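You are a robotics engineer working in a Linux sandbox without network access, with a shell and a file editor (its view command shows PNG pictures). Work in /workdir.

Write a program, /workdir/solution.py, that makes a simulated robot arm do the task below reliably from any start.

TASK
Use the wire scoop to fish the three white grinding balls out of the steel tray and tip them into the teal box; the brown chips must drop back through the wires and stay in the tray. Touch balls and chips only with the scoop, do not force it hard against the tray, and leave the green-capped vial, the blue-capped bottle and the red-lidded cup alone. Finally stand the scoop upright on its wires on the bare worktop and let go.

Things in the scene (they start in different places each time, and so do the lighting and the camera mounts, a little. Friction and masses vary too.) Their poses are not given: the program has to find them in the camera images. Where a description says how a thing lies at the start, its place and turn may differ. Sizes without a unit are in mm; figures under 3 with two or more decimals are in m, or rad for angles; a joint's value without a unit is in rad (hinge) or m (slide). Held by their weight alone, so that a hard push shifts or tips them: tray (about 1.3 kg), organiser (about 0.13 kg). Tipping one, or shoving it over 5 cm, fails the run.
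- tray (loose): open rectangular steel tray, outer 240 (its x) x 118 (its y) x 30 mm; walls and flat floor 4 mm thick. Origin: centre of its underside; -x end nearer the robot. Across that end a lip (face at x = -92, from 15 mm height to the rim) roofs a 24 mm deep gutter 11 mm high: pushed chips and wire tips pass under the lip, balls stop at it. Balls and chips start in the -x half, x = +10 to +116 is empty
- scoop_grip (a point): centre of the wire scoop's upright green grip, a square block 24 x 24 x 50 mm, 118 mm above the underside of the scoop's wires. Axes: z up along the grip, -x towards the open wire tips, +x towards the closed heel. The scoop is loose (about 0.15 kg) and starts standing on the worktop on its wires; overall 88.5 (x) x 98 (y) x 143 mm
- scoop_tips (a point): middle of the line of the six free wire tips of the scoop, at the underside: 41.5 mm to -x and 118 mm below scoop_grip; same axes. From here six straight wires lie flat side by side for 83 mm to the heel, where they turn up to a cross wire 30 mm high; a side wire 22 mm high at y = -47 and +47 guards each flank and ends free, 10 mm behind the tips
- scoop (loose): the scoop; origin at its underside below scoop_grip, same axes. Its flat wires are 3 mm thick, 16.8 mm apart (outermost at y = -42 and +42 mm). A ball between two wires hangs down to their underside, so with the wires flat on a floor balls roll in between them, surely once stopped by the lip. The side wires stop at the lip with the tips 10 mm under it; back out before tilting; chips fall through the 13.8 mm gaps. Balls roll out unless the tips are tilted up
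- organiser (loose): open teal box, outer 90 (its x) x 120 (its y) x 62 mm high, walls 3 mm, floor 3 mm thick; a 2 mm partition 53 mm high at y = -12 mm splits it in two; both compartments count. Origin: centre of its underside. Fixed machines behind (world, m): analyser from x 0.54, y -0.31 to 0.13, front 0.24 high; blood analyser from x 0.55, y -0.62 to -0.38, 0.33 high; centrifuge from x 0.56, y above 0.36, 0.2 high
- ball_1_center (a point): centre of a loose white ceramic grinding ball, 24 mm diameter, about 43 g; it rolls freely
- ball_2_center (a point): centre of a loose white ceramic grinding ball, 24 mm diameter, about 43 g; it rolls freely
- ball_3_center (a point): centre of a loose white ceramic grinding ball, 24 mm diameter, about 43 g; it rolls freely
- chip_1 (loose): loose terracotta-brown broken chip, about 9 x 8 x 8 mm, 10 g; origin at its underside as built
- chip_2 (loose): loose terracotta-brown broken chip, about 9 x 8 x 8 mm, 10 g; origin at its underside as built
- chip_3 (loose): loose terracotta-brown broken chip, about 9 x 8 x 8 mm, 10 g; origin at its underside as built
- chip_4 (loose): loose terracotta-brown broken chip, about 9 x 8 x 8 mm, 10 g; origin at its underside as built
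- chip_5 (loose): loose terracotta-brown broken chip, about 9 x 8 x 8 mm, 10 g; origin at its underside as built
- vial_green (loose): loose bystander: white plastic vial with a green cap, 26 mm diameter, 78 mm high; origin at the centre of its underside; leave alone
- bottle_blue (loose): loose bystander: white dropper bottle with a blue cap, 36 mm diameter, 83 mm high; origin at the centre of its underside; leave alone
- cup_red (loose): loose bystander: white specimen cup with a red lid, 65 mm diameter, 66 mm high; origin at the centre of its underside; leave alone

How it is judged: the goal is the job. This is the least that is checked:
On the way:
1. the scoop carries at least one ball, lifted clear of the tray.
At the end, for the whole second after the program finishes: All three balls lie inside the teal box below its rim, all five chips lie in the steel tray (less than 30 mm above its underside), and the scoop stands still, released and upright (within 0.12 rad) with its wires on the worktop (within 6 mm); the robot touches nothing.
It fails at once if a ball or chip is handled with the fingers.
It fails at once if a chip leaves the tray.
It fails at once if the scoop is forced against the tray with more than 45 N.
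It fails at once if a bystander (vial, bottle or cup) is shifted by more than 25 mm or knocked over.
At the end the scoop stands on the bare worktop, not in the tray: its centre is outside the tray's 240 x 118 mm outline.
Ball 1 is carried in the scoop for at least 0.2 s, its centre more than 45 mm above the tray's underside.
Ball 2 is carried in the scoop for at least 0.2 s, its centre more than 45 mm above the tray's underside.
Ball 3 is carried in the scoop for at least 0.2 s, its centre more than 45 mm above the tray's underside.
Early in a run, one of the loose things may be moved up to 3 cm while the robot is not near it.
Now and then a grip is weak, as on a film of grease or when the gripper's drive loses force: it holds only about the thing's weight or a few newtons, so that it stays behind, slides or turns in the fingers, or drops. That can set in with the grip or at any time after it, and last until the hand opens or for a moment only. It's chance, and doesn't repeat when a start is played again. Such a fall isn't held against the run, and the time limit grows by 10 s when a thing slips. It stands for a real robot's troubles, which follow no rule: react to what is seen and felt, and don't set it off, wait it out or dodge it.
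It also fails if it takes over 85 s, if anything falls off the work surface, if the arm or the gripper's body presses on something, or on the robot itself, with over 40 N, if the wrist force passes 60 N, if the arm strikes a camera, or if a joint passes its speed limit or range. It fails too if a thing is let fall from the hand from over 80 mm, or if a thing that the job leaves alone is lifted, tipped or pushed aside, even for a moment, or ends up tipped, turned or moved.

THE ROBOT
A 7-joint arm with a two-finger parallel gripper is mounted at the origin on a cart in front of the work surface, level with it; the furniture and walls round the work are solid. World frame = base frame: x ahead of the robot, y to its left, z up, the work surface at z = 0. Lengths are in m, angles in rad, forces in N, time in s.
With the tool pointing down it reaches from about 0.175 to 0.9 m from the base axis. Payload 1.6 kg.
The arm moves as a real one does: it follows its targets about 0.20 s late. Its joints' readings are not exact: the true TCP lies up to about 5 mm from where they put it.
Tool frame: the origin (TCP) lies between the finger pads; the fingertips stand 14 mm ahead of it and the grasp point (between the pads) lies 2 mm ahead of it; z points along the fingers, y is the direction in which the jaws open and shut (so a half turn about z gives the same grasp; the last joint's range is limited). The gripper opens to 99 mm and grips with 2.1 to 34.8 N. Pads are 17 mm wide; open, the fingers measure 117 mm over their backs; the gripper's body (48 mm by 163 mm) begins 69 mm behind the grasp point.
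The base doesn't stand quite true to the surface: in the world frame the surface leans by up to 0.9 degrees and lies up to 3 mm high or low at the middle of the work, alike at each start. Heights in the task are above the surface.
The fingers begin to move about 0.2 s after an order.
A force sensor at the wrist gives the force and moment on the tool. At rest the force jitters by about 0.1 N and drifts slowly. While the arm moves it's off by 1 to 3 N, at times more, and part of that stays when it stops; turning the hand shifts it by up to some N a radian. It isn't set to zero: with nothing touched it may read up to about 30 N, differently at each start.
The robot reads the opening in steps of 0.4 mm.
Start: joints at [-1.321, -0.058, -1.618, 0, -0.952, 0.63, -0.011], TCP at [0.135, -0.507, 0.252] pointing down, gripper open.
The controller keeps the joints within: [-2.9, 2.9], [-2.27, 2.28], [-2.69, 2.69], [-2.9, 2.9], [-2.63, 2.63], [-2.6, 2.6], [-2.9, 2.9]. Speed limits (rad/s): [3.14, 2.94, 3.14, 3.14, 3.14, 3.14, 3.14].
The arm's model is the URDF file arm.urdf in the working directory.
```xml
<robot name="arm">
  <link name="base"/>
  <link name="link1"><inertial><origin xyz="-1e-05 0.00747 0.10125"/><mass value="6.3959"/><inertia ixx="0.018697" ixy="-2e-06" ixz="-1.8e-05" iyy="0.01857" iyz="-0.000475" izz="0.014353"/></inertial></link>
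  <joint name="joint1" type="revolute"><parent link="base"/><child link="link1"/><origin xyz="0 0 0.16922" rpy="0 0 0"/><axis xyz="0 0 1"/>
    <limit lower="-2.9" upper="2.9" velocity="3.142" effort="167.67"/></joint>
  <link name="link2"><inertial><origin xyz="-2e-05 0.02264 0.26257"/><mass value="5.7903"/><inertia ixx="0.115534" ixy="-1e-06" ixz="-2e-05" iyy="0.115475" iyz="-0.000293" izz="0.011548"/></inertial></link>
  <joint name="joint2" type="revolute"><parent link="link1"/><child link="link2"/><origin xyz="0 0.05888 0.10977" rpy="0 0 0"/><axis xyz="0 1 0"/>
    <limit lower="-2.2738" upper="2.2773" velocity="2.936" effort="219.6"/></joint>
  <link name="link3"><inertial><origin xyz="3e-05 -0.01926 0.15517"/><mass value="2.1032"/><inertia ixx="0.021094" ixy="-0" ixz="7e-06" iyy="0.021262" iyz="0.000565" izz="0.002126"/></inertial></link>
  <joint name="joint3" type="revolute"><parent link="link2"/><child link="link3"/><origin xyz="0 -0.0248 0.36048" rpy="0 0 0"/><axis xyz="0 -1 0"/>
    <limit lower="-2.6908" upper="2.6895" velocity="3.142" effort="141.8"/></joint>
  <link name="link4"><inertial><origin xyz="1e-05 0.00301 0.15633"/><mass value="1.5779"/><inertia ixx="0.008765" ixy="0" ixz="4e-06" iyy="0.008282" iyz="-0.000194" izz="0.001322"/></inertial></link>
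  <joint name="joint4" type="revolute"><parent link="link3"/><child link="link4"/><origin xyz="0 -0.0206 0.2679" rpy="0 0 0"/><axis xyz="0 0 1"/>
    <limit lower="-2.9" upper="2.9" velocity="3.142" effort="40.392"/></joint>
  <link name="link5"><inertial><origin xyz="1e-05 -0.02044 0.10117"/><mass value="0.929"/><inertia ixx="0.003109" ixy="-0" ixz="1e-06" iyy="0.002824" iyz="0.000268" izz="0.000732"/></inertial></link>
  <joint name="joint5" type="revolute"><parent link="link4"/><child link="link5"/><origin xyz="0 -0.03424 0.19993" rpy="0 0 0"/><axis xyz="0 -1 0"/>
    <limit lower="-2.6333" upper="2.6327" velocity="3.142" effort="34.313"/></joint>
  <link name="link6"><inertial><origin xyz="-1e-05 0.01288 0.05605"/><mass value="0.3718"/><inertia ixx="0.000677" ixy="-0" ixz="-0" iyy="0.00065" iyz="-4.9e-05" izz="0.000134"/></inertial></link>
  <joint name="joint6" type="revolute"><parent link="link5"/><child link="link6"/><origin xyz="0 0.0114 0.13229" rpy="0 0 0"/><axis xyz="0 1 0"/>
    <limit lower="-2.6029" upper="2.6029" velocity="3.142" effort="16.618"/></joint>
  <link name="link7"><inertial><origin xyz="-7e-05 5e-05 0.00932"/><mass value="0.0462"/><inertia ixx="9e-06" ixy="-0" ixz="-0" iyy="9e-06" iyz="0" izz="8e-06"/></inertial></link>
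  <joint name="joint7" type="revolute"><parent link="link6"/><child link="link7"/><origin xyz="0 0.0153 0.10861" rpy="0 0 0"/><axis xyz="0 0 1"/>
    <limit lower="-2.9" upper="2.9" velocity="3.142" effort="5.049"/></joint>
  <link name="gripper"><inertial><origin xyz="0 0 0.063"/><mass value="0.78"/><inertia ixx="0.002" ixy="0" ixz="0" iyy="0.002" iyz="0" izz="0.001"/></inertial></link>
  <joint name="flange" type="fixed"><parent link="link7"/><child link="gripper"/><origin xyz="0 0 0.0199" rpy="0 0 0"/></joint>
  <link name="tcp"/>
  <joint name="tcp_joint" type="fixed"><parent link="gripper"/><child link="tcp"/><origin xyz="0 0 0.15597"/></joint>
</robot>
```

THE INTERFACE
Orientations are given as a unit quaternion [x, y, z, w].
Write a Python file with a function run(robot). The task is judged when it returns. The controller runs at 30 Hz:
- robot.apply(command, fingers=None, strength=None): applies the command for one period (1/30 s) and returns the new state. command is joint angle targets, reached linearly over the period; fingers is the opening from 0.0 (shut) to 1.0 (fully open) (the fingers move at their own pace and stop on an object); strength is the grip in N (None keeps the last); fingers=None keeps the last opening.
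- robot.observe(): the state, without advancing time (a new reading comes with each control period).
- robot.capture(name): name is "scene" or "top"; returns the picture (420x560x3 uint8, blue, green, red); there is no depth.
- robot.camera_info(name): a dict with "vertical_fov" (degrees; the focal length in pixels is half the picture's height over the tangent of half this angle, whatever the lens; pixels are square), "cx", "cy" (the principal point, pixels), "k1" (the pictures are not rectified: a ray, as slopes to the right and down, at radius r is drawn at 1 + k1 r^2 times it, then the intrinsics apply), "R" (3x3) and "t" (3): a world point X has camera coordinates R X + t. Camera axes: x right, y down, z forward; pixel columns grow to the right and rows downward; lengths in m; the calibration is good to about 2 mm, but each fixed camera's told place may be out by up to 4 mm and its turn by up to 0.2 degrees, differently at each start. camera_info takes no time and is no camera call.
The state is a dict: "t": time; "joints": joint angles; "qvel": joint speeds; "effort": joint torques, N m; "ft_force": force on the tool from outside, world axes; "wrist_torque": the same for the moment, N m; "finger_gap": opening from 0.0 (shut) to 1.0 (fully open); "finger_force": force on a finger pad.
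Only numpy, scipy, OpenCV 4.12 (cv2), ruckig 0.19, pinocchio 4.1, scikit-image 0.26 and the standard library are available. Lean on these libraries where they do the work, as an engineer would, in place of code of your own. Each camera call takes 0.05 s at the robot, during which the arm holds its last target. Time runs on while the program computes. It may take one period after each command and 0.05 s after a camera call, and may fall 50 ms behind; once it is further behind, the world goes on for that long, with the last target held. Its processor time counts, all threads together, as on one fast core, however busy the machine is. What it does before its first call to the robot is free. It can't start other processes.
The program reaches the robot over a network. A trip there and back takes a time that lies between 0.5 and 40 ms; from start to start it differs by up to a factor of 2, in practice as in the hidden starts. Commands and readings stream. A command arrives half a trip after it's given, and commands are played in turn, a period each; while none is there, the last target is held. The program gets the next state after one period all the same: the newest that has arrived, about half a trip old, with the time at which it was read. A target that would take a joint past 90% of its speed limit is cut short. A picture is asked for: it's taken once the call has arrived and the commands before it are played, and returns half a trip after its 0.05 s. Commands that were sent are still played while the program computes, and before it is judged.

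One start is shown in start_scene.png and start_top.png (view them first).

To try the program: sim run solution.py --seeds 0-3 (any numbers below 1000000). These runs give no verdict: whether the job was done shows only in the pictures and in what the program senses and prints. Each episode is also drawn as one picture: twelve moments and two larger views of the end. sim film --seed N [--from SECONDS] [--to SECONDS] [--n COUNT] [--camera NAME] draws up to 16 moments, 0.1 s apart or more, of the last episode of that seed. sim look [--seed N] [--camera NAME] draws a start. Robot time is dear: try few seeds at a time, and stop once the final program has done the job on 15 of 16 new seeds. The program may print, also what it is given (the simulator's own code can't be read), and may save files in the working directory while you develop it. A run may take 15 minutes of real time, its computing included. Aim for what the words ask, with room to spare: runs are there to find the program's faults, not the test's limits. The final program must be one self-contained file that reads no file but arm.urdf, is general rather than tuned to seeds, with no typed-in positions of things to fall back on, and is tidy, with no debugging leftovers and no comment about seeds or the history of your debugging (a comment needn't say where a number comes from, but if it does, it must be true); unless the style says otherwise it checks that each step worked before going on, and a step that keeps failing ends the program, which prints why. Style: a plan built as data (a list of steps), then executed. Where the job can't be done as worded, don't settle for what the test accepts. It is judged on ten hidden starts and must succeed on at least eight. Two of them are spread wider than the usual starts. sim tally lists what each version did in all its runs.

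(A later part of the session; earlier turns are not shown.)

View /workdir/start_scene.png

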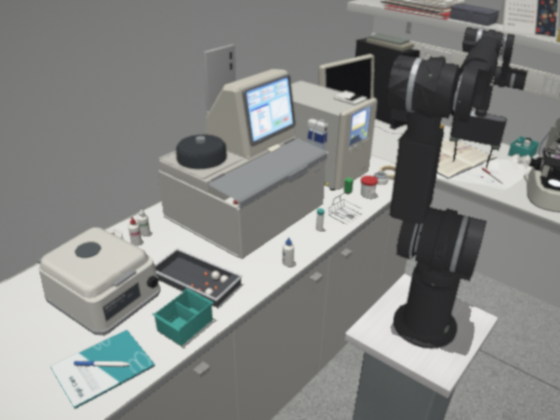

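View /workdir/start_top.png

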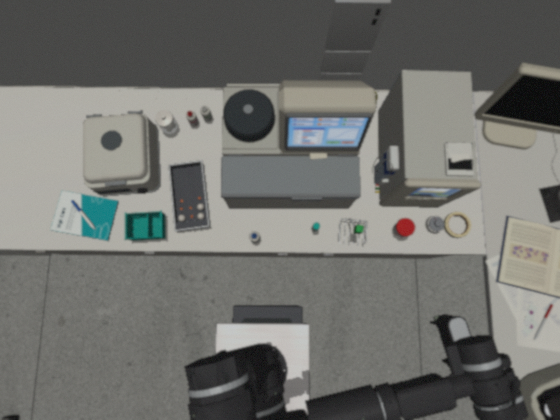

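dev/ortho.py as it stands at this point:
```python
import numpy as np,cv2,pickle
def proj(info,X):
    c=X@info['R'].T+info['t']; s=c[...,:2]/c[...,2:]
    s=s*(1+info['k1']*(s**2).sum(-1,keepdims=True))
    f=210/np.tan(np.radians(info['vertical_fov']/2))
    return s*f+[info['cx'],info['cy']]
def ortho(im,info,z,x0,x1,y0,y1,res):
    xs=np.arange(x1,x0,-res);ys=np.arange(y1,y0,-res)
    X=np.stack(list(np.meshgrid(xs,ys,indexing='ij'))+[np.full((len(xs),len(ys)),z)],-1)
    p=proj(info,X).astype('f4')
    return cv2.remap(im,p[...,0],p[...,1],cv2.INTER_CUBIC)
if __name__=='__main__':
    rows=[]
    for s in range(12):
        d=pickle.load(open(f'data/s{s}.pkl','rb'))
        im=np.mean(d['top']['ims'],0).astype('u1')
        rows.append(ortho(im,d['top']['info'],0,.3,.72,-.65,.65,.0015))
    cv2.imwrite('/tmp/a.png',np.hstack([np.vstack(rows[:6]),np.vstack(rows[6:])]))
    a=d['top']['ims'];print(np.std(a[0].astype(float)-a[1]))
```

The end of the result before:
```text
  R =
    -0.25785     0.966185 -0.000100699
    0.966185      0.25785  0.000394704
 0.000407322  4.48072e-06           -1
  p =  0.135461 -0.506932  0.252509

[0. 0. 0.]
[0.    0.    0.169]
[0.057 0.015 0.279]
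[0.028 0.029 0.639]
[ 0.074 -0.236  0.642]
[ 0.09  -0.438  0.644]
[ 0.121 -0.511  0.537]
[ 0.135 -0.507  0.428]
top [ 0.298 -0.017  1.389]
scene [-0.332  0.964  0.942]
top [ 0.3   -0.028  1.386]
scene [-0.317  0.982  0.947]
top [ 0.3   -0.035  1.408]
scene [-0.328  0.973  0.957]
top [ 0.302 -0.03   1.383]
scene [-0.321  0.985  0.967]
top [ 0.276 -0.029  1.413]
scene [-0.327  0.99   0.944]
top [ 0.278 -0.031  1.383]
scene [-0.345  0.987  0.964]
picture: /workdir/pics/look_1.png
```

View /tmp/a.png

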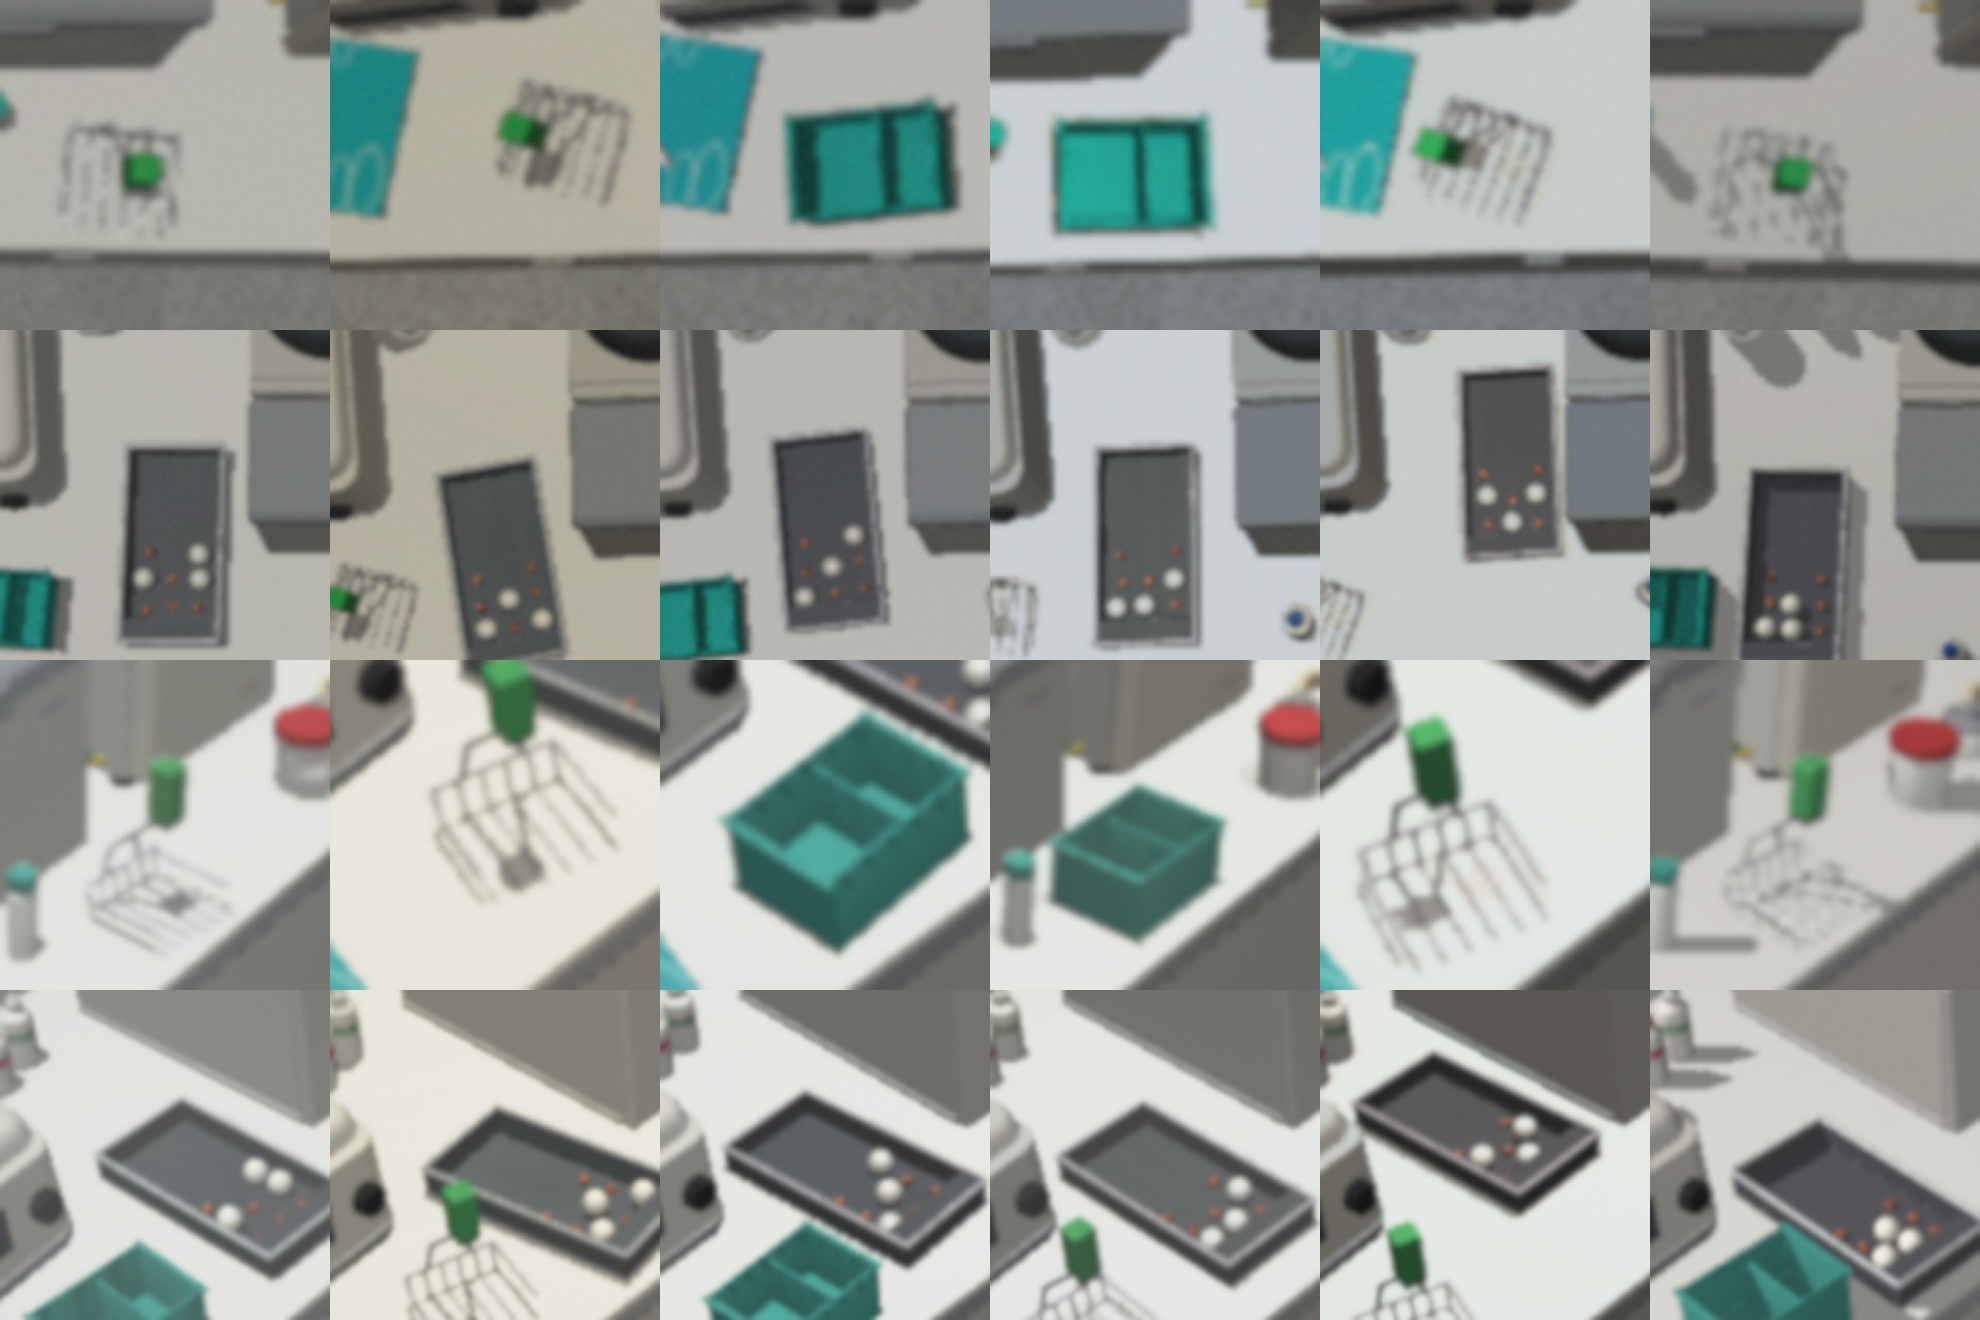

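```bash
cd /workdir; cat > /tmp/c.py <<'E'
import numpy as np,pickle,cv2,sys
sys.path.insert(0,'dev');from ortho import *
np.set_printoptions(precision=2,suppress=True)
out=[]
for s in range(12):
    D=pickle.load(open(f'data/s{s}.pkl','rb'))
    for c in('top','scene'):
        im=D[c]['ims'][0];o=ortho(im,D[c]['info'],0,.41,.53,-.5,.5,.004).reshape(-1,3)
        w=np.percentile(o,60,axis=0)
        n=(im/w).astype('f4');h=cv2.cvtColor(n,cv2.COLOR_BGR2HSV)
        oh=ortho(h,D[c]['info'],0.03,.35,.8,-.7,.7,.003)
        m=(oh[...,1]>.4)&(oh[...,2]>.12)
        print(s,c,w,np.histogram(oh[...,0][m],np.arange(110,200,5))[0])
        if s<6:
            v=np.zeros(oh.shape,'u1');v[...,0]=np.clip((oh[...,0]-110)*2,0,179);v[...,1]=m*255;v[...,2]=np.clip(oh[...,2]*255+m*255,0,255)
            out.append(cv2.cvtColor(v,cv2.COLOR_HSV2BGR))
cv2.imwrite('/tmp/a.png',cv2.resize(np.hstack([np.vstack(out[::2]),np.vstack(out[1::2])]),None,fx=1.7,fy=1.7))
E
python3 /tmp/c.py
```

View /tmp/a.png

```text
0 top [174. 183. 183.] [   0    1    0    1   13   63    1    1    1    0    2    2   44 1341
  276 1374    2]
0 scene [225. 228. 228.] [  0   1   0   1  36   1   0   0   1   1   1   2 543   0 330 987   1]
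1 top [162. 177. 182.] [   0    4    2    2   24   46    5    2    0    0    1    0  119 1202
  820  830    5]
1 scene [222. 231. 234.] [   0    0    2    0  163   43    2    2    1    2    1    1 2268    2
 1428    5    4]
2 top [180. 191. 193.] [   0    2    1    2   13   69    0    0    0    0    0    1  108 1297
  760  949    2]
2 scene [224. 228. 229.] [   0    0    0    1  244   16    0    0    0    0    1    2 1854  218
 1422   48    1]
3 top [179. 184. 185.] [   0    1    1    1    9   65    1    7    1    1    1    2   74 1312
  870  765    2]
3 scene [229. 232. 232.] [   1    0    1    1  195   35    0    0    0    2    1    1 1950  106
 1451   29    4]
4 top [213. 208. 202.] [   1    1    5    5   66   14    2    1    2    1    5  209 1118 1588
   36    4    3]
4 scene [228. 231. 229.] [   0    2    3    3   60    2    0    3    3    2    1    3  465    0
 1439    4    4]
5 top [203. 205. 198.] [   2    1    1    4   47   29    3    4    2    3    7   83 1254  627
  990    7    2]
5 scene [229. 233. 230.] [   2    3    3    0  115   46    6    0    1    0    1    4 2392    0
 1429    6    6]
6 top [178. 175. 174.] [   4    4    3    1   36   30    5    3    5    5    3   34 1079    4
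 1616    4    0]
6 scene [228. 230. 231.] [   0    3    0    0  151    3    2    0    1    1    0    0  673   24
  355 1134    3]
7 top [172. 178. 179.] [   1    0    0    1    9   70   18    0    2    0    3    0  185 1137
 1302  350    3]
7 scene [226. 231. 231.] [   2    4    2    1   81    0    2    0    0    3    4    1  556    1
 1367   21    3]
8 top [200. 210. 201.] [   4    0    1    9   58   15    2    3    5    5    3   21 1276   68
 1569    4    4]
8 scene [221. 231. 229.] [   0    1    2    2   62    2    1    2    4    0    1    2  517    1
 1344    6    4]
9 top [189. 198. 200.] [   0    1    2    0    6   65    1    3    1    2    1    2  145 1260
 1118  535    2]
9 scene [229. 231. 232.] [   0    3    0    0  169   42    0    1    1    0    0    0 1681  418
  871  616    3]
10 top [177. 187. 192.] [   0    0    0    1    3   60    0    0    1    0    2    1  212 1106
  115 1486    2]
10 scene [223. 230. 233.] [   1    1    0    0   25    2    3    1    2    0    2    2  912    1
 1398    5    3]
11 top [167. 174. 175.] [   1    2    0    1    3   52   14    0    0    1    2    2   85 1314
  554 1118    4]
11 scene [199. 204. 206.] [   0    0    0    0    8  244    0    0    0    0    1    0  476 1663
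    5 1486    2]
```

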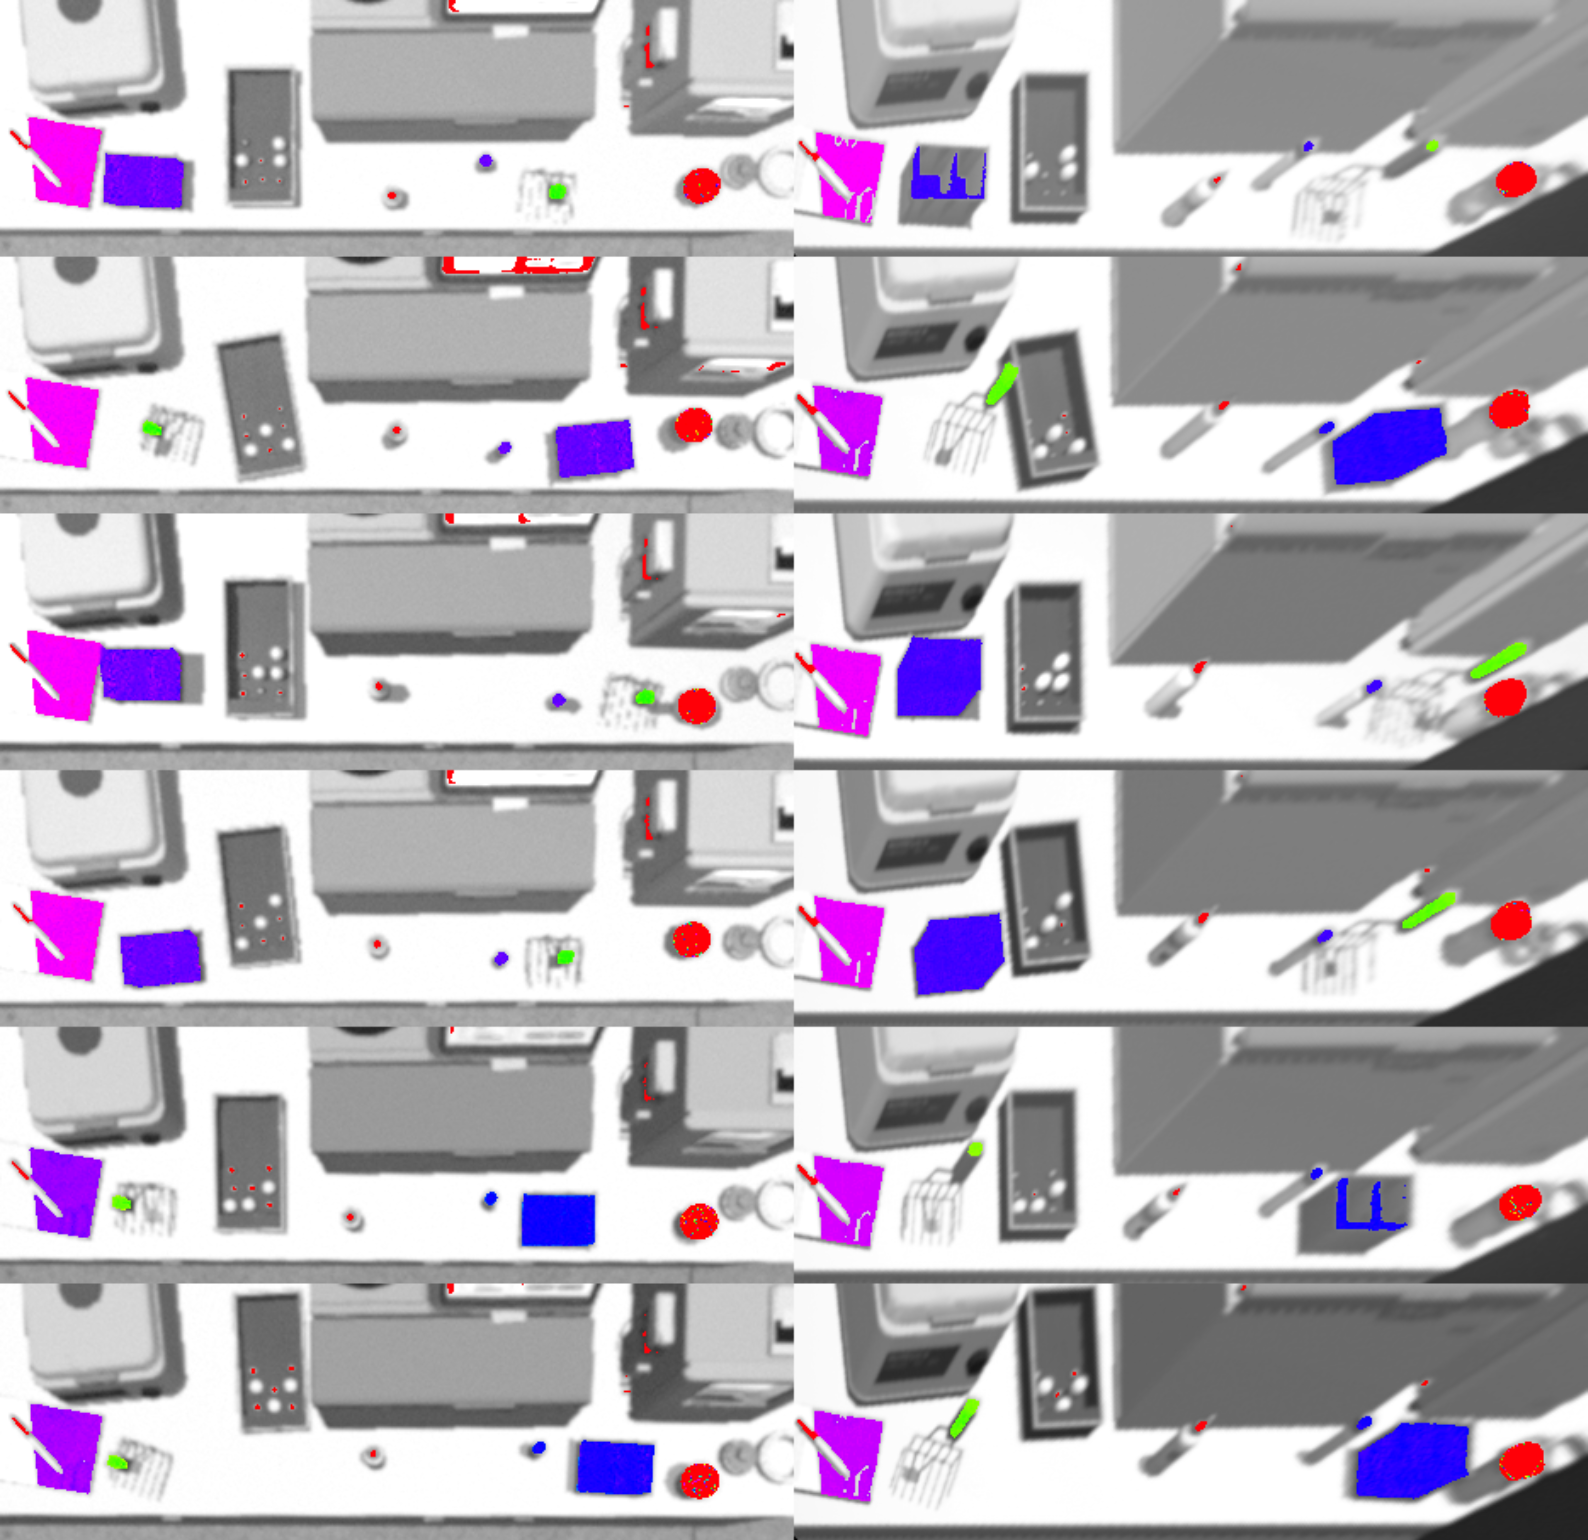

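```bash
cd /workdir; cat > dev/vis.py <<'E'
import cv2
import numpy as np
from scipy.ndimage import map_coordinates
from scipy.spatial.transform import Rotation

cv2.setNumThreads(1)
BENCH=np.eye(4)
GRIP_SIZE=np.array([.024,.024,.05]); GRIP_Z=.118
TRAY_SIZE=(.24,.118,.03); BOX_SIZE=(.09,.12,.062)
def frame(x=0.0, y=0.0, z=0.0, yaw=0.0, pitch=0.0, roll=0.0):
    T = np.eye(4)
    T[:3, :3] = Rotation.from_euler("ZYX", [yaw, pitch, roll]).as_matrix()
    T[:3, 3] = x, y, z
    return T
def moved(T, points):
    return np.asarray(points) @ T[:3, :3].T + T[:3, 3]

class View:
    def __init__(self, info, picture):
        self.from_bench = np.eye(4)
        self.from_bench[:3, :3], self.from_bench[:3, 3] = info["R"], info["t"]
        self.from_bench = self.from_bench @ BENCH
        self.eye = np.linalg.inv(self.from_bench)[:3, 3]
        self.focal = picture.shape[0] / 2 / np.tan(np.radians(info["vertical_fov"]) / 2)
        self.centre, self.k1 = np.array([info["cx"], info["cy"]]), info["k1"]
        picture=picture.astype('f4')
        white=np.percentile(self.sample(picture,grid((.41,.53),(-.5,.5),0,.01)).reshape(-1,3),60,axis=0)
        self.colour=picture/white.astype('f4')
        self.hue,self.saturation,self.value=cv2.split(cv2.cvtColor(self.colour,cv2.COLOR_BGR2HSV))
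        self.grey=self.colour.mean(2)
        self.clear=np.ones(picture.shape[:2],'f4')
    def project(self, points):
        c = moved(self.from_bench, points)
        slope = c[..., :2] / c[..., 2:]
        return slope * (1 + self.k1 * (slope ** 2).sum(-1, keepdims=True)) * self.focal + self.centre
    def at_height(self,pixel,z):
        drawn=(np.asarray(pixel)-self.centre)/self.focal
        slope=drawn
        for _ in range(6): slope=drawn/(1+self.k1*slope@slope)
        ray=self.from_bench[:3,:3].T@np.append(slope,1)
        return self.eye+ray*(z-self.eye[2])/ray[2]
    def sample(self,image,points):
        return cv2.remap(image,self.project(points).astype('f4'),None,cv2.INTER_LINEAR)
    def tinted(self,lo,hi,sat=.25):
        return ((self.hue>lo)&(self.hue<hi)&(self.saturation>sat)&(self.value>.1)).astype('f4')

def grid(xs,ys,z,step):
    x,y=np.meshgrid(np.arange(*xs,step),np.arange(*ys,step),indexing='ij')
    return np.stack([x,y,np.full_like(x,z)],-1)

def search_rectangle(views,images,size,yaws,step=.004,ring=.014):
    cells=grid((.3,.95),(-.7,.7),size[2],step)
    seen=sum(v.sample((im-.5)*v.clear,cells) for v,im in zip(views,images))/len(views)
    reach=np.ceil((np.hypot(*size[:2])/2+ring)/step)*step
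    patch=grid((-reach,reach+step/2),(-reach,reach+step/2),0,step)
    best=(-np.inf,None)
    for yaw in yaws:
        out=(np.abs(moved(frame(yaw=-yaw),patch)[...,:2])-np.array(size[:2])/2).max(-1)
        inside,around=out<0,(out>=0)&(out<ring)
        score=cv2.filter2D(seen,-1,(inside/inside.sum()-around/around.sum()).astype('f4'),borderType=cv2.BORDER_CONSTANT)
        i=np.unravel_index(score.argmax(),score.shape)
        if score[i]>best[0]: best=score[i],np.array([*cells[i][:2],0,yaw])
    return best

def outline(hx,hy,z):
    return np.array([[hx,-hy,z],[hx,hy,z],[-hx,hy,z],[-hx,-hy,z]])
def band(a,b):
    return [np.array([a[i-1],a[i],b[i],b[i-1]]) for i in range(4)]
def cuboid(centre,size):
    low,high=(outline(size[0]/2,size[1]/2,s*size[2]/2)+centre for s in(-1,1))
    return band(low,high)+[high]
def open_box(size,wall,inner):
    hx,hy,h=size[0]/2,size[1]/2,size[2]
    foot,top,mouth,floor=outline(hx,hy,0),outline(hx,hy,h),outline(hx-wall,hy-wall,h),outline(hx-wall,hy-wall,wall)
    return band(outline(hx+.05,hy+.05,0),outline(hx-.01,hy-.01,0))+[floor]+band(mouth,floor)+inner+band(foot,top)+band(top,mouth)
TRAY_FACES=open_box(TRAY_SIZE,.004,cuboid([-.104,0,.0225],[.024,.11,.015]))
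BOX_FACES=open_box(BOX_SIZE,.003,cuboid([0,-.012,.028],[.084,.002,.05]))
GRIP_FACES=cuboid([0,0,GRIP_Z],GRIP_SIZE)

FINE=4
BLUR=1.0
class Sketch:
    def __init__(self,view,image,faces,T,hull,margin):
        self.view=view;self.faces=np.array(faces)
        px=view.project(moved(T,hull))
        self.lo=np.maximum(np.floor(px.min(0)-margin-4),0).astype(int)
        hi=np.minimum(np.ceil(px.max(0)+margin+5),image.shape[::-1]).astype(int)
        self.size=hi-self.lo
        window=np.s_[self.lo[1]:hi[1],self.lo[0]:hi[0]]
        mask=np.zeros(self.size[::-1],'u1')
        cv2.fillConvexPoly(mask,cv2.convexHull(np.round(px-self.lo).astype('i4')),1)
        mask=cv2.dilate(mask,np.ones((2*margin+1,)*2,'u1'))>0
        self.mask=mask&(view.clear[window]>0)
        self.share=self.mask.sum()/mask.sum()
        self.seen=image[window][self.mask]
        self.weight=np.ones(len(self.seen))
    def labels(self,T):
        f=moved(T,self.faces)
        facing=(np.cross(f[:,1]-f[:,0],f[:,2]-f[:,1])*(self.view.eye-f[:,0])).sum(1)>0
        px=np.round(((self.view.project(f)-self.lo+.5)*FINE-.5)*16).astype('i4')
        out=np.zeros(self.size[::-1]*FINE,'u1')
        for i in np.flatnonzero(facing): cv2.fillConvexPoly(out,px[i],int(i)+1,cv2.LINE_8,4)
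        return out
    def soften(self,fine):
        return cv2.GaussianBlur(cv2.resize(fine,tuple(self.size),interpolation=cv2.INTER_AREA),(0,0),BLUR)[self.mask]
    def shade(self,T):
        lab=self.labels(T)
        used=np.flatnonzero(np.bincount(lab.ravel()))
        A=np.stack([self.soften(cv2.compare(lab,int(i),cv2.CMP_EQ))/255 for i in used],1)
        self.shades=np.zeros(256,'f4')
        W=A*self.weight[:,None]
        self.shades[used]=np.linalg.solve(W.T@A+.02*np.eye(len(used)),W.T@self.seen+.02*self.seen.mean())
        error=self.seen-A@self.shades[used]
        self.weight=1/(1+(error/.06)**2)
        return error,A
    def draw(self,T):
        return self.soften(cv2.LUT(self.labels(T),self.shades))

def refine(views,images,faces,hull,pose,free,margin=2,rounds=7,log=None):
    pose=np.array(pose,float);steps=np.array([.0015,.0015,.0015,.015])
    for n in range(rounds):
        if n%3==0:
            sk=[Sketch(v,im,faces,frame(*pose),hull,margin) for v,im in zip(views,images)]
        H,g=np.eye(len(free))*1e-3,np.zeros(len(free))
        for s in sk:
            error,A=s.shade(frame(*pose))
            J=np.stack([(s.draw(frame(*(pose+d)))-s.draw(frame(*(pose-d))))/2 for d in np.diag(steps)[free]],1)
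            W=A*s.weight[:,None]
            J=J-A@np.linalg.solve(W.T@A+.02*np.eye(A.shape[1]),W.T@J)
            H+=J.T@(J*s.weight[:,None]);g+=J.T@(error*s.weight)
        d=np.clip(np.linalg.solve(H,g),-2.5,2.5)
        pose[free]+=d*steps[free]
        if np.abs(d).max()<.08:break
    if log is not None: log.append((sk,pose,error.std(),n))
    return pose
def hull(size,z0=0): return np.vstack([outline(size[0]/2,size[1]/2,z0),outline(size[0]/2,size[1]/2,z0+size[2])])
def wire_points():
    L=[]
    for y in np.linspace(-.042,.042,6):
        L+=[([-.0415,y,.0015],[.0415,y,.0015]),([.0435,y,.004],[.045,y,.03])]
    L+=[([.045,-.047,.03],[.045,.047,.03])]+[([-.0315,y,.022],[.045,y,.022]) for y in(-.047,.047)]
    return np.vstack([np.linspace(a,b,int(np.linalg.norm(np.subtract(a,b))/.004)+1) for a,b in L])
WIRES=wire_points()
def green(v): return np.clip(v.colour[...,1]-np.maximum(v.colour[...,0],v.colour[...,2]),0,1)*3
def scoop_yaw(views,xy):
    yaws=np.arange(-np.pi,np.pi,.03)
    pts=np.array([moved(frame(*xy,0,a),WIRES) for a in yaws])
    shifts=grid((-.003,.0031),(-.003,.0031),0,.003).reshape(-1,3)
    total=0
    for v in views:
        ridge=np.minimum(cv2.morphologyEx(v.grey,cv2.MORPH_BLACKHAT,np.ones((5,5),'u1')),.2)
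        ridge=(ridge-.7*cv2.GaussianBlur(ridge,(0,0),2.5))*v.clear
        total=total+np.max([v.sample(ridge,pts+s).mean(1) for s in shifts],0)
    return yaws,total
E
cat > /tmp/t.py <<'E'
import sys,pickle,time;sys.path.insert(0,'dev');from vis import *;import vis
np.set_printoptions(precision=4,suppress=True,linewidth=200)
P=[];pics=[]
for s in range(12):
    D=pickle.load(open(f'data/s{s}.pkl','rb'))
    V=[View(D[c]['info'],D[c]['ims'][0]) for c in('top','scene')]
    t=time.time()
    sc,p=search_rectangle(V,[((v.grey<.62)&(v.saturation<.25)).astype('f4') for v in V],TRAY_SIZE,np.arange(-.6,.61,.06));t1=time.time()
    log=[]
    G=[v.grey for v in V]
    p2=refine(V,G,TRAY_FACES,hull(TRAY_SIZE),p,[0,1,2,3],log=log,rounds=9);t2=time.time()
    print(s,'tray %.2f'%sc,p,p2,[refine([v],[v.grey],TRAY_FACES,hull(TRAY_SIZE),p2,[0,1,3])-p2 for v in V],'%.3f'%log[0][2],log[0][3],'%.2f %.2f'%(t1-t,t2-t1));P.append(p2[:3])
    sc,p=search_rectangle(V[:1],[V[0].tinted(160,179)],BOX_SIZE,np.arange(-1.56,1.57,.1))
    p3=refine(V,[v.colour[...,2] for v in V],BOX_FACES,hull(BOX_SIZE),p,[0,1,2,3],log=log,rounds=9);P.append(p3[:3])
    print('  box %.2f'%sc,p,p3,log[1][3])
    n,l,st,c=cv2.connectedComponentsWithStats(V[0].tinted(110,150,.3).astype('u1'));i=1+st[1:,4].argmax()
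    p=V[0].at_height(c[i],.13);ya,to=scoop_yaw(V,p[:2]);yaw=ya[to.argmax()]
    p4=refine(V,[green(v) for v in V],GRIP_FACES,hull(GRIP_SIZE,.093),[*p[:2],0,yaw],[0,1,2],log=log);P.append(p4[:3])
    ya,to=scoop_yaw(V,p4[:2]);y2=ya[to.argmax()]
    p5=refine(V,[green(v) for v in V],GRIP_FACES,hull(GRIP_SIZE,.093),p4,[0,1,2,3])
    print('  grip',np.sort(st[1:,4])[-3:],p,p4,'yaw %.2f %.3f / %.3f'%(y2,to.max(),to[abs(ya-y2)>.3].max()),p5[3])
    row=[]
    for v,c in zip(V,('top','scene')):
        q=v.project(np.array([*p4[:2],.05])).astype(int);im=cv2.resize(D[c]['ims'][0][q[1]-40:q[1]+40,q[0]-40:q[0]+40],None,fx=4,fy=4,interpolation=cv2.INTER_CUBIC)
        for u in (v.project(moved(frame(*p4[:3],y2),WIRES))-q+40.5)*4: cv2.circle(im,tuple(u.astype(int)),0,(0,0,255))
        row.append(im)
    pics.append(np.hstack(row))
cv2.imwrite('/tmp/a.png',np.vstack([np.hstack(pics[i:i+3]) for i in range(0,12,3)]))
P=np.array(P);A=np.c_[P[:,:2]-[.5,0],np.ones(len(P))];c=np.linalg.lstsq(A,P[:,2])[0];print(c,(P[:,2]-A@c).reshape(-1,3))
E
python3 /tmp/t.py
```

View /tmp/a.png

```text
0 tray 0.64 [ 0.564  0.236  0.    -0.   ] [ 0.5567  0.2384 -0.0023  0.    ] [array([0.0035, 0.0008, 0.    , 0.0038]), array([-0.0036, -0.0003,  0.    , -0.0052])] 0.089 8 0.07 0.12
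  box 0.75 [ 0.476  0.428  0.    -0.06 ] [ 0.4808  0.4352 -0.0098 -0.0535] 8
  grip [ 1  1 62] [ 0.4516 -0.2625  0.13  ] [ 0.4499 -0.2617 -0.0014 -0.1116] yaw -0.08 0.080 / 0.053 -0.17239547190313792
1 tray 0.66 [0.544 0.24  0.    0.18 ] [0.5385 0.2437 0.0035 0.1676] [array([-0.0018, -0.0014,  0.    ,  0.0052]), array([ 0.0003,  0.0001,  0.    , -0.0032])] 0.098 8 0.07 0.12
  box 0.78 [ 0.46  -0.344  0.     0.14 ] [ 0.4632 -0.3452  0.0006  0.1066] 7
  grip [ 1  1 66] [0.4839 0.3995 0.13  ] [ 0.4859  0.3994 -0.0001 -0.2616] yaw -0.26 0.118 / 0.077 -0.4182492738722937
2 tray 0.59 [ 0.568  0.248  0.    -0.   ] [ 0.563   0.2445 -0.007   0.0131] [array([ 0.0008, -0.0001,  0.    ,  0.0027]), array([-0.0001, -0.0001,  0.    , -0.002 ])] 0.110 8 0.07 0.11
  box 0.74 [0.512 0.428 0.    0.04 ] [ 0.512   0.4341 -0.0017 -0.0105] 8
  grip [ 1  1 63] [ 0.4637 -0.409   0.13  ] [ 0.4627 -0.4093 -0.0056 -0.1716] yaw -0.17 0.060 / 0.054 -0.05267433741867306
3 tray 0.62 [0.584 0.244 0.    0.12 ] [0.5849 0.2477 0.0002 0.1001] [array([-0.0057, -0.0011,  0.    ,  0.0089]), array([ 0.0003,  0.0004,  0.    , -0.0038])] 0.090 5 0.07 0.07
  box 0.75 [0.464 0.416 0.    0.04 ] [0.4698 0.4165 0.0044 0.0964] 8
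  grip [ 1  1 60] [ 0.4596 -0.2781  0.13  ] [ 0.4577 -0.2763  0.0046  0.0084] yaw -0.02 0.089 / 0.060 0.02902083721970078
4 tray 0.65 [ 0.568  0.26   0.    -0.   ] [0.5667 0.2614 0.0002 0.0119] [array([-0.0051, -0.0002,  0.    ,  0.0042]), array([ 0.0001, -0.0001,  0.    , -0.0005])] 0.080 4 0.07 0.06
  box 0.84 [ 0.456 -0.28   0.     0.04 ] [ 0.4609 -0.2778  0.0079 -0.0166] 8
  grip [ 1  1 63] [0.4764 0.4493 0.13  ] [ 0.4779  0.4486 -0.0007 -0.0516] yaw -0.08 0.113 / 0.073 -0.0895796625908604
5 tray 0.60 [0.668 0.224 0.    0.06 ] [0.6704 0.2246 0.0019 0.0468] [array([-0.0063, -0.0021,  0.    ,  0.0046]), array([ 0.001 ,  0.0001,  0.    , -0.001 ])] 0.092 8 0.07 0.10
  box 0.83 [ 0.472 -0.376  0.    -0.06 ] [ 0.4764 -0.3781  0.0073 -0.0543] 8
  grip [ 1  1 60] [0.4705 0.4572 0.13  ] [ 0.4721  0.4572 -0.0001 -0.3216] yaw -0.32 0.124 / 0.076 -0.35226897602511664
6 tray 0.63 [0.664 0.256 0.    0.06 ] [0.6592 0.2588 0.0019 0.0649] [array([-0.0063, -0.0008,  0.    ,  0.0068]), array([ 0.0003, -0.0001,  0.    , -0.003 ])] 0.113 4 0.06 0.05
  box 0.83 [ 0.468 -0.348  0.     0.14 ] [ 0.4729 -0.349   0.0034  0.1156] 7
  grip [ 1  1 52] [0.4592 0.4673 0.13  ] [ 0.4604  0.4667  0.0017 -0.2916] yaw -0.29 0.101 / 0.062 -0.4256814602880007
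7 tray 0.67 [0.612 0.272 0.    0.06 ] [ 0.6086  0.2703 -0.0018  0.0395] [array([0.0012, 0.0003, 0.    , 0.0034]), array([-0.0006, -0.0002,  0.    , -0.0033])] 0.108 5 0.07 0.07
  box 0.82 [ 0.472 -0.276  0.     0.04 ] [ 0.4732 -0.2808 -0.0036  0.0707] 8
  grip [ 1  1 75] [0.5113 0.4254 0.13  ] [ 0.5103  0.4258 -0.0026  0.2184] yaw 0.22 0.120 / 0.088 0.18611346874966567
8 tray 0.59 [0.656 0.26  0.    0.12 ] [0.6499 0.2608 0.0028 0.1392] [array([-0.0078, -0.001 ,  0.    ,  0.0046]), array([ 0.0001, -0.0001,  0.    , -0.0062])] 0.123 5 0.07 0.08
  box 0.85 [ 0.456 -0.292  0.    -0.06 ] [ 0.4598 -0.2916  0.0098 -0.0407] 8
  grip [ 1  1 60] [0.4828 0.3914 0.13  ] [ 0.4833  0.3898  0.0021 -0.2916] yaw -0.29 0.086 / 0.055 -0.2308875550945286
9 tray 0.62 [0.656 0.24  0.    0.12 ] [ 0.6561  0.2384 -0.0026  0.1346] [array([0.0011, 0.0015, 0.    , 0.0046]), array([-0.0009, -0.0004,  0.    , -0.0034])] 0.112 4 0.07 0.06
  box 0.72 [0.496 0.44  0.    0.04 ] [ 0.4965  0.4377 -0.0002  0.0766] 3
  grip [ 1  1 58] [ 0.4718 -0.316   0.13  ] [ 0.4701 -0.3151 -0.0019  0.2184] yaw 0.22 0.074 / 0.057 0.2728429961271044
10 tray 0.66 [ 0.636  0.252  0.    -0.   ] [0.6285 0.2545 0.0034 0.0209] [array([-0.0002, -0.0002,  0.    ,  0.0045]), array([-0.    , -0.    ,  0.    , -0.0045])] 0.101 8 0.07 0.11
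  box 0.76 [ 0.476  0.416  0.    -0.06 ] [ 0.4759  0.414   0.0058 -0.0175] 7
  grip [ 1  1 56] [ 0.4637 -0.3645  0.13  ] [ 0.4619 -0.3622  0.0023 -0.0516] yaw -0.05 0.069 / 0.042 0.04690618755582413
11 tray 0.67 [ 0.54   0.272  0.    -0.   ] [ 0.5359  0.271  -0.0023  0.0008] [array([-0.0044, -0.0001,  0.    ,  0.0007]), array([0.0003, 0.0001, 0.    , 0.0004])] 0.124 3 0.07 0.05
  box 0.72 [ 0.476  0.432  0.    -0.06 ] [ 0.4778  0.4296  0.0052 -0.012 ] 5
  grip [ 1  1 59] [ 0.4466 -0.2638  0.13  ] [ 0.4445 -0.2618  0.003  -0.1416] yaw -0.14 0.053 / 0.041 -0.14648886741474418
[-0.004  -0.0025  0.0011] [[-0.0026 -0.01   -0.0034]
 [ 0.0031 -0.0015 -0.0003]
 [-0.0073 -0.0018 -0.0079]
 [-0.      0.0041  0.0026]
 [-0.0001  0.0059 -0.0008]
 [ 0.002   0.0051 -0.0002]
 [ 0.002   0.0013  0.0015]
 [-0.0018 -0.0056 -0.0027]
 [ 0.0029  0.0078  0.0018]
 [-0.0025 -0.0002 -0.004 ]
 [ 0.0034  0.0055  0.0001]
 [-0.0027  0.005   0.0009]]
```

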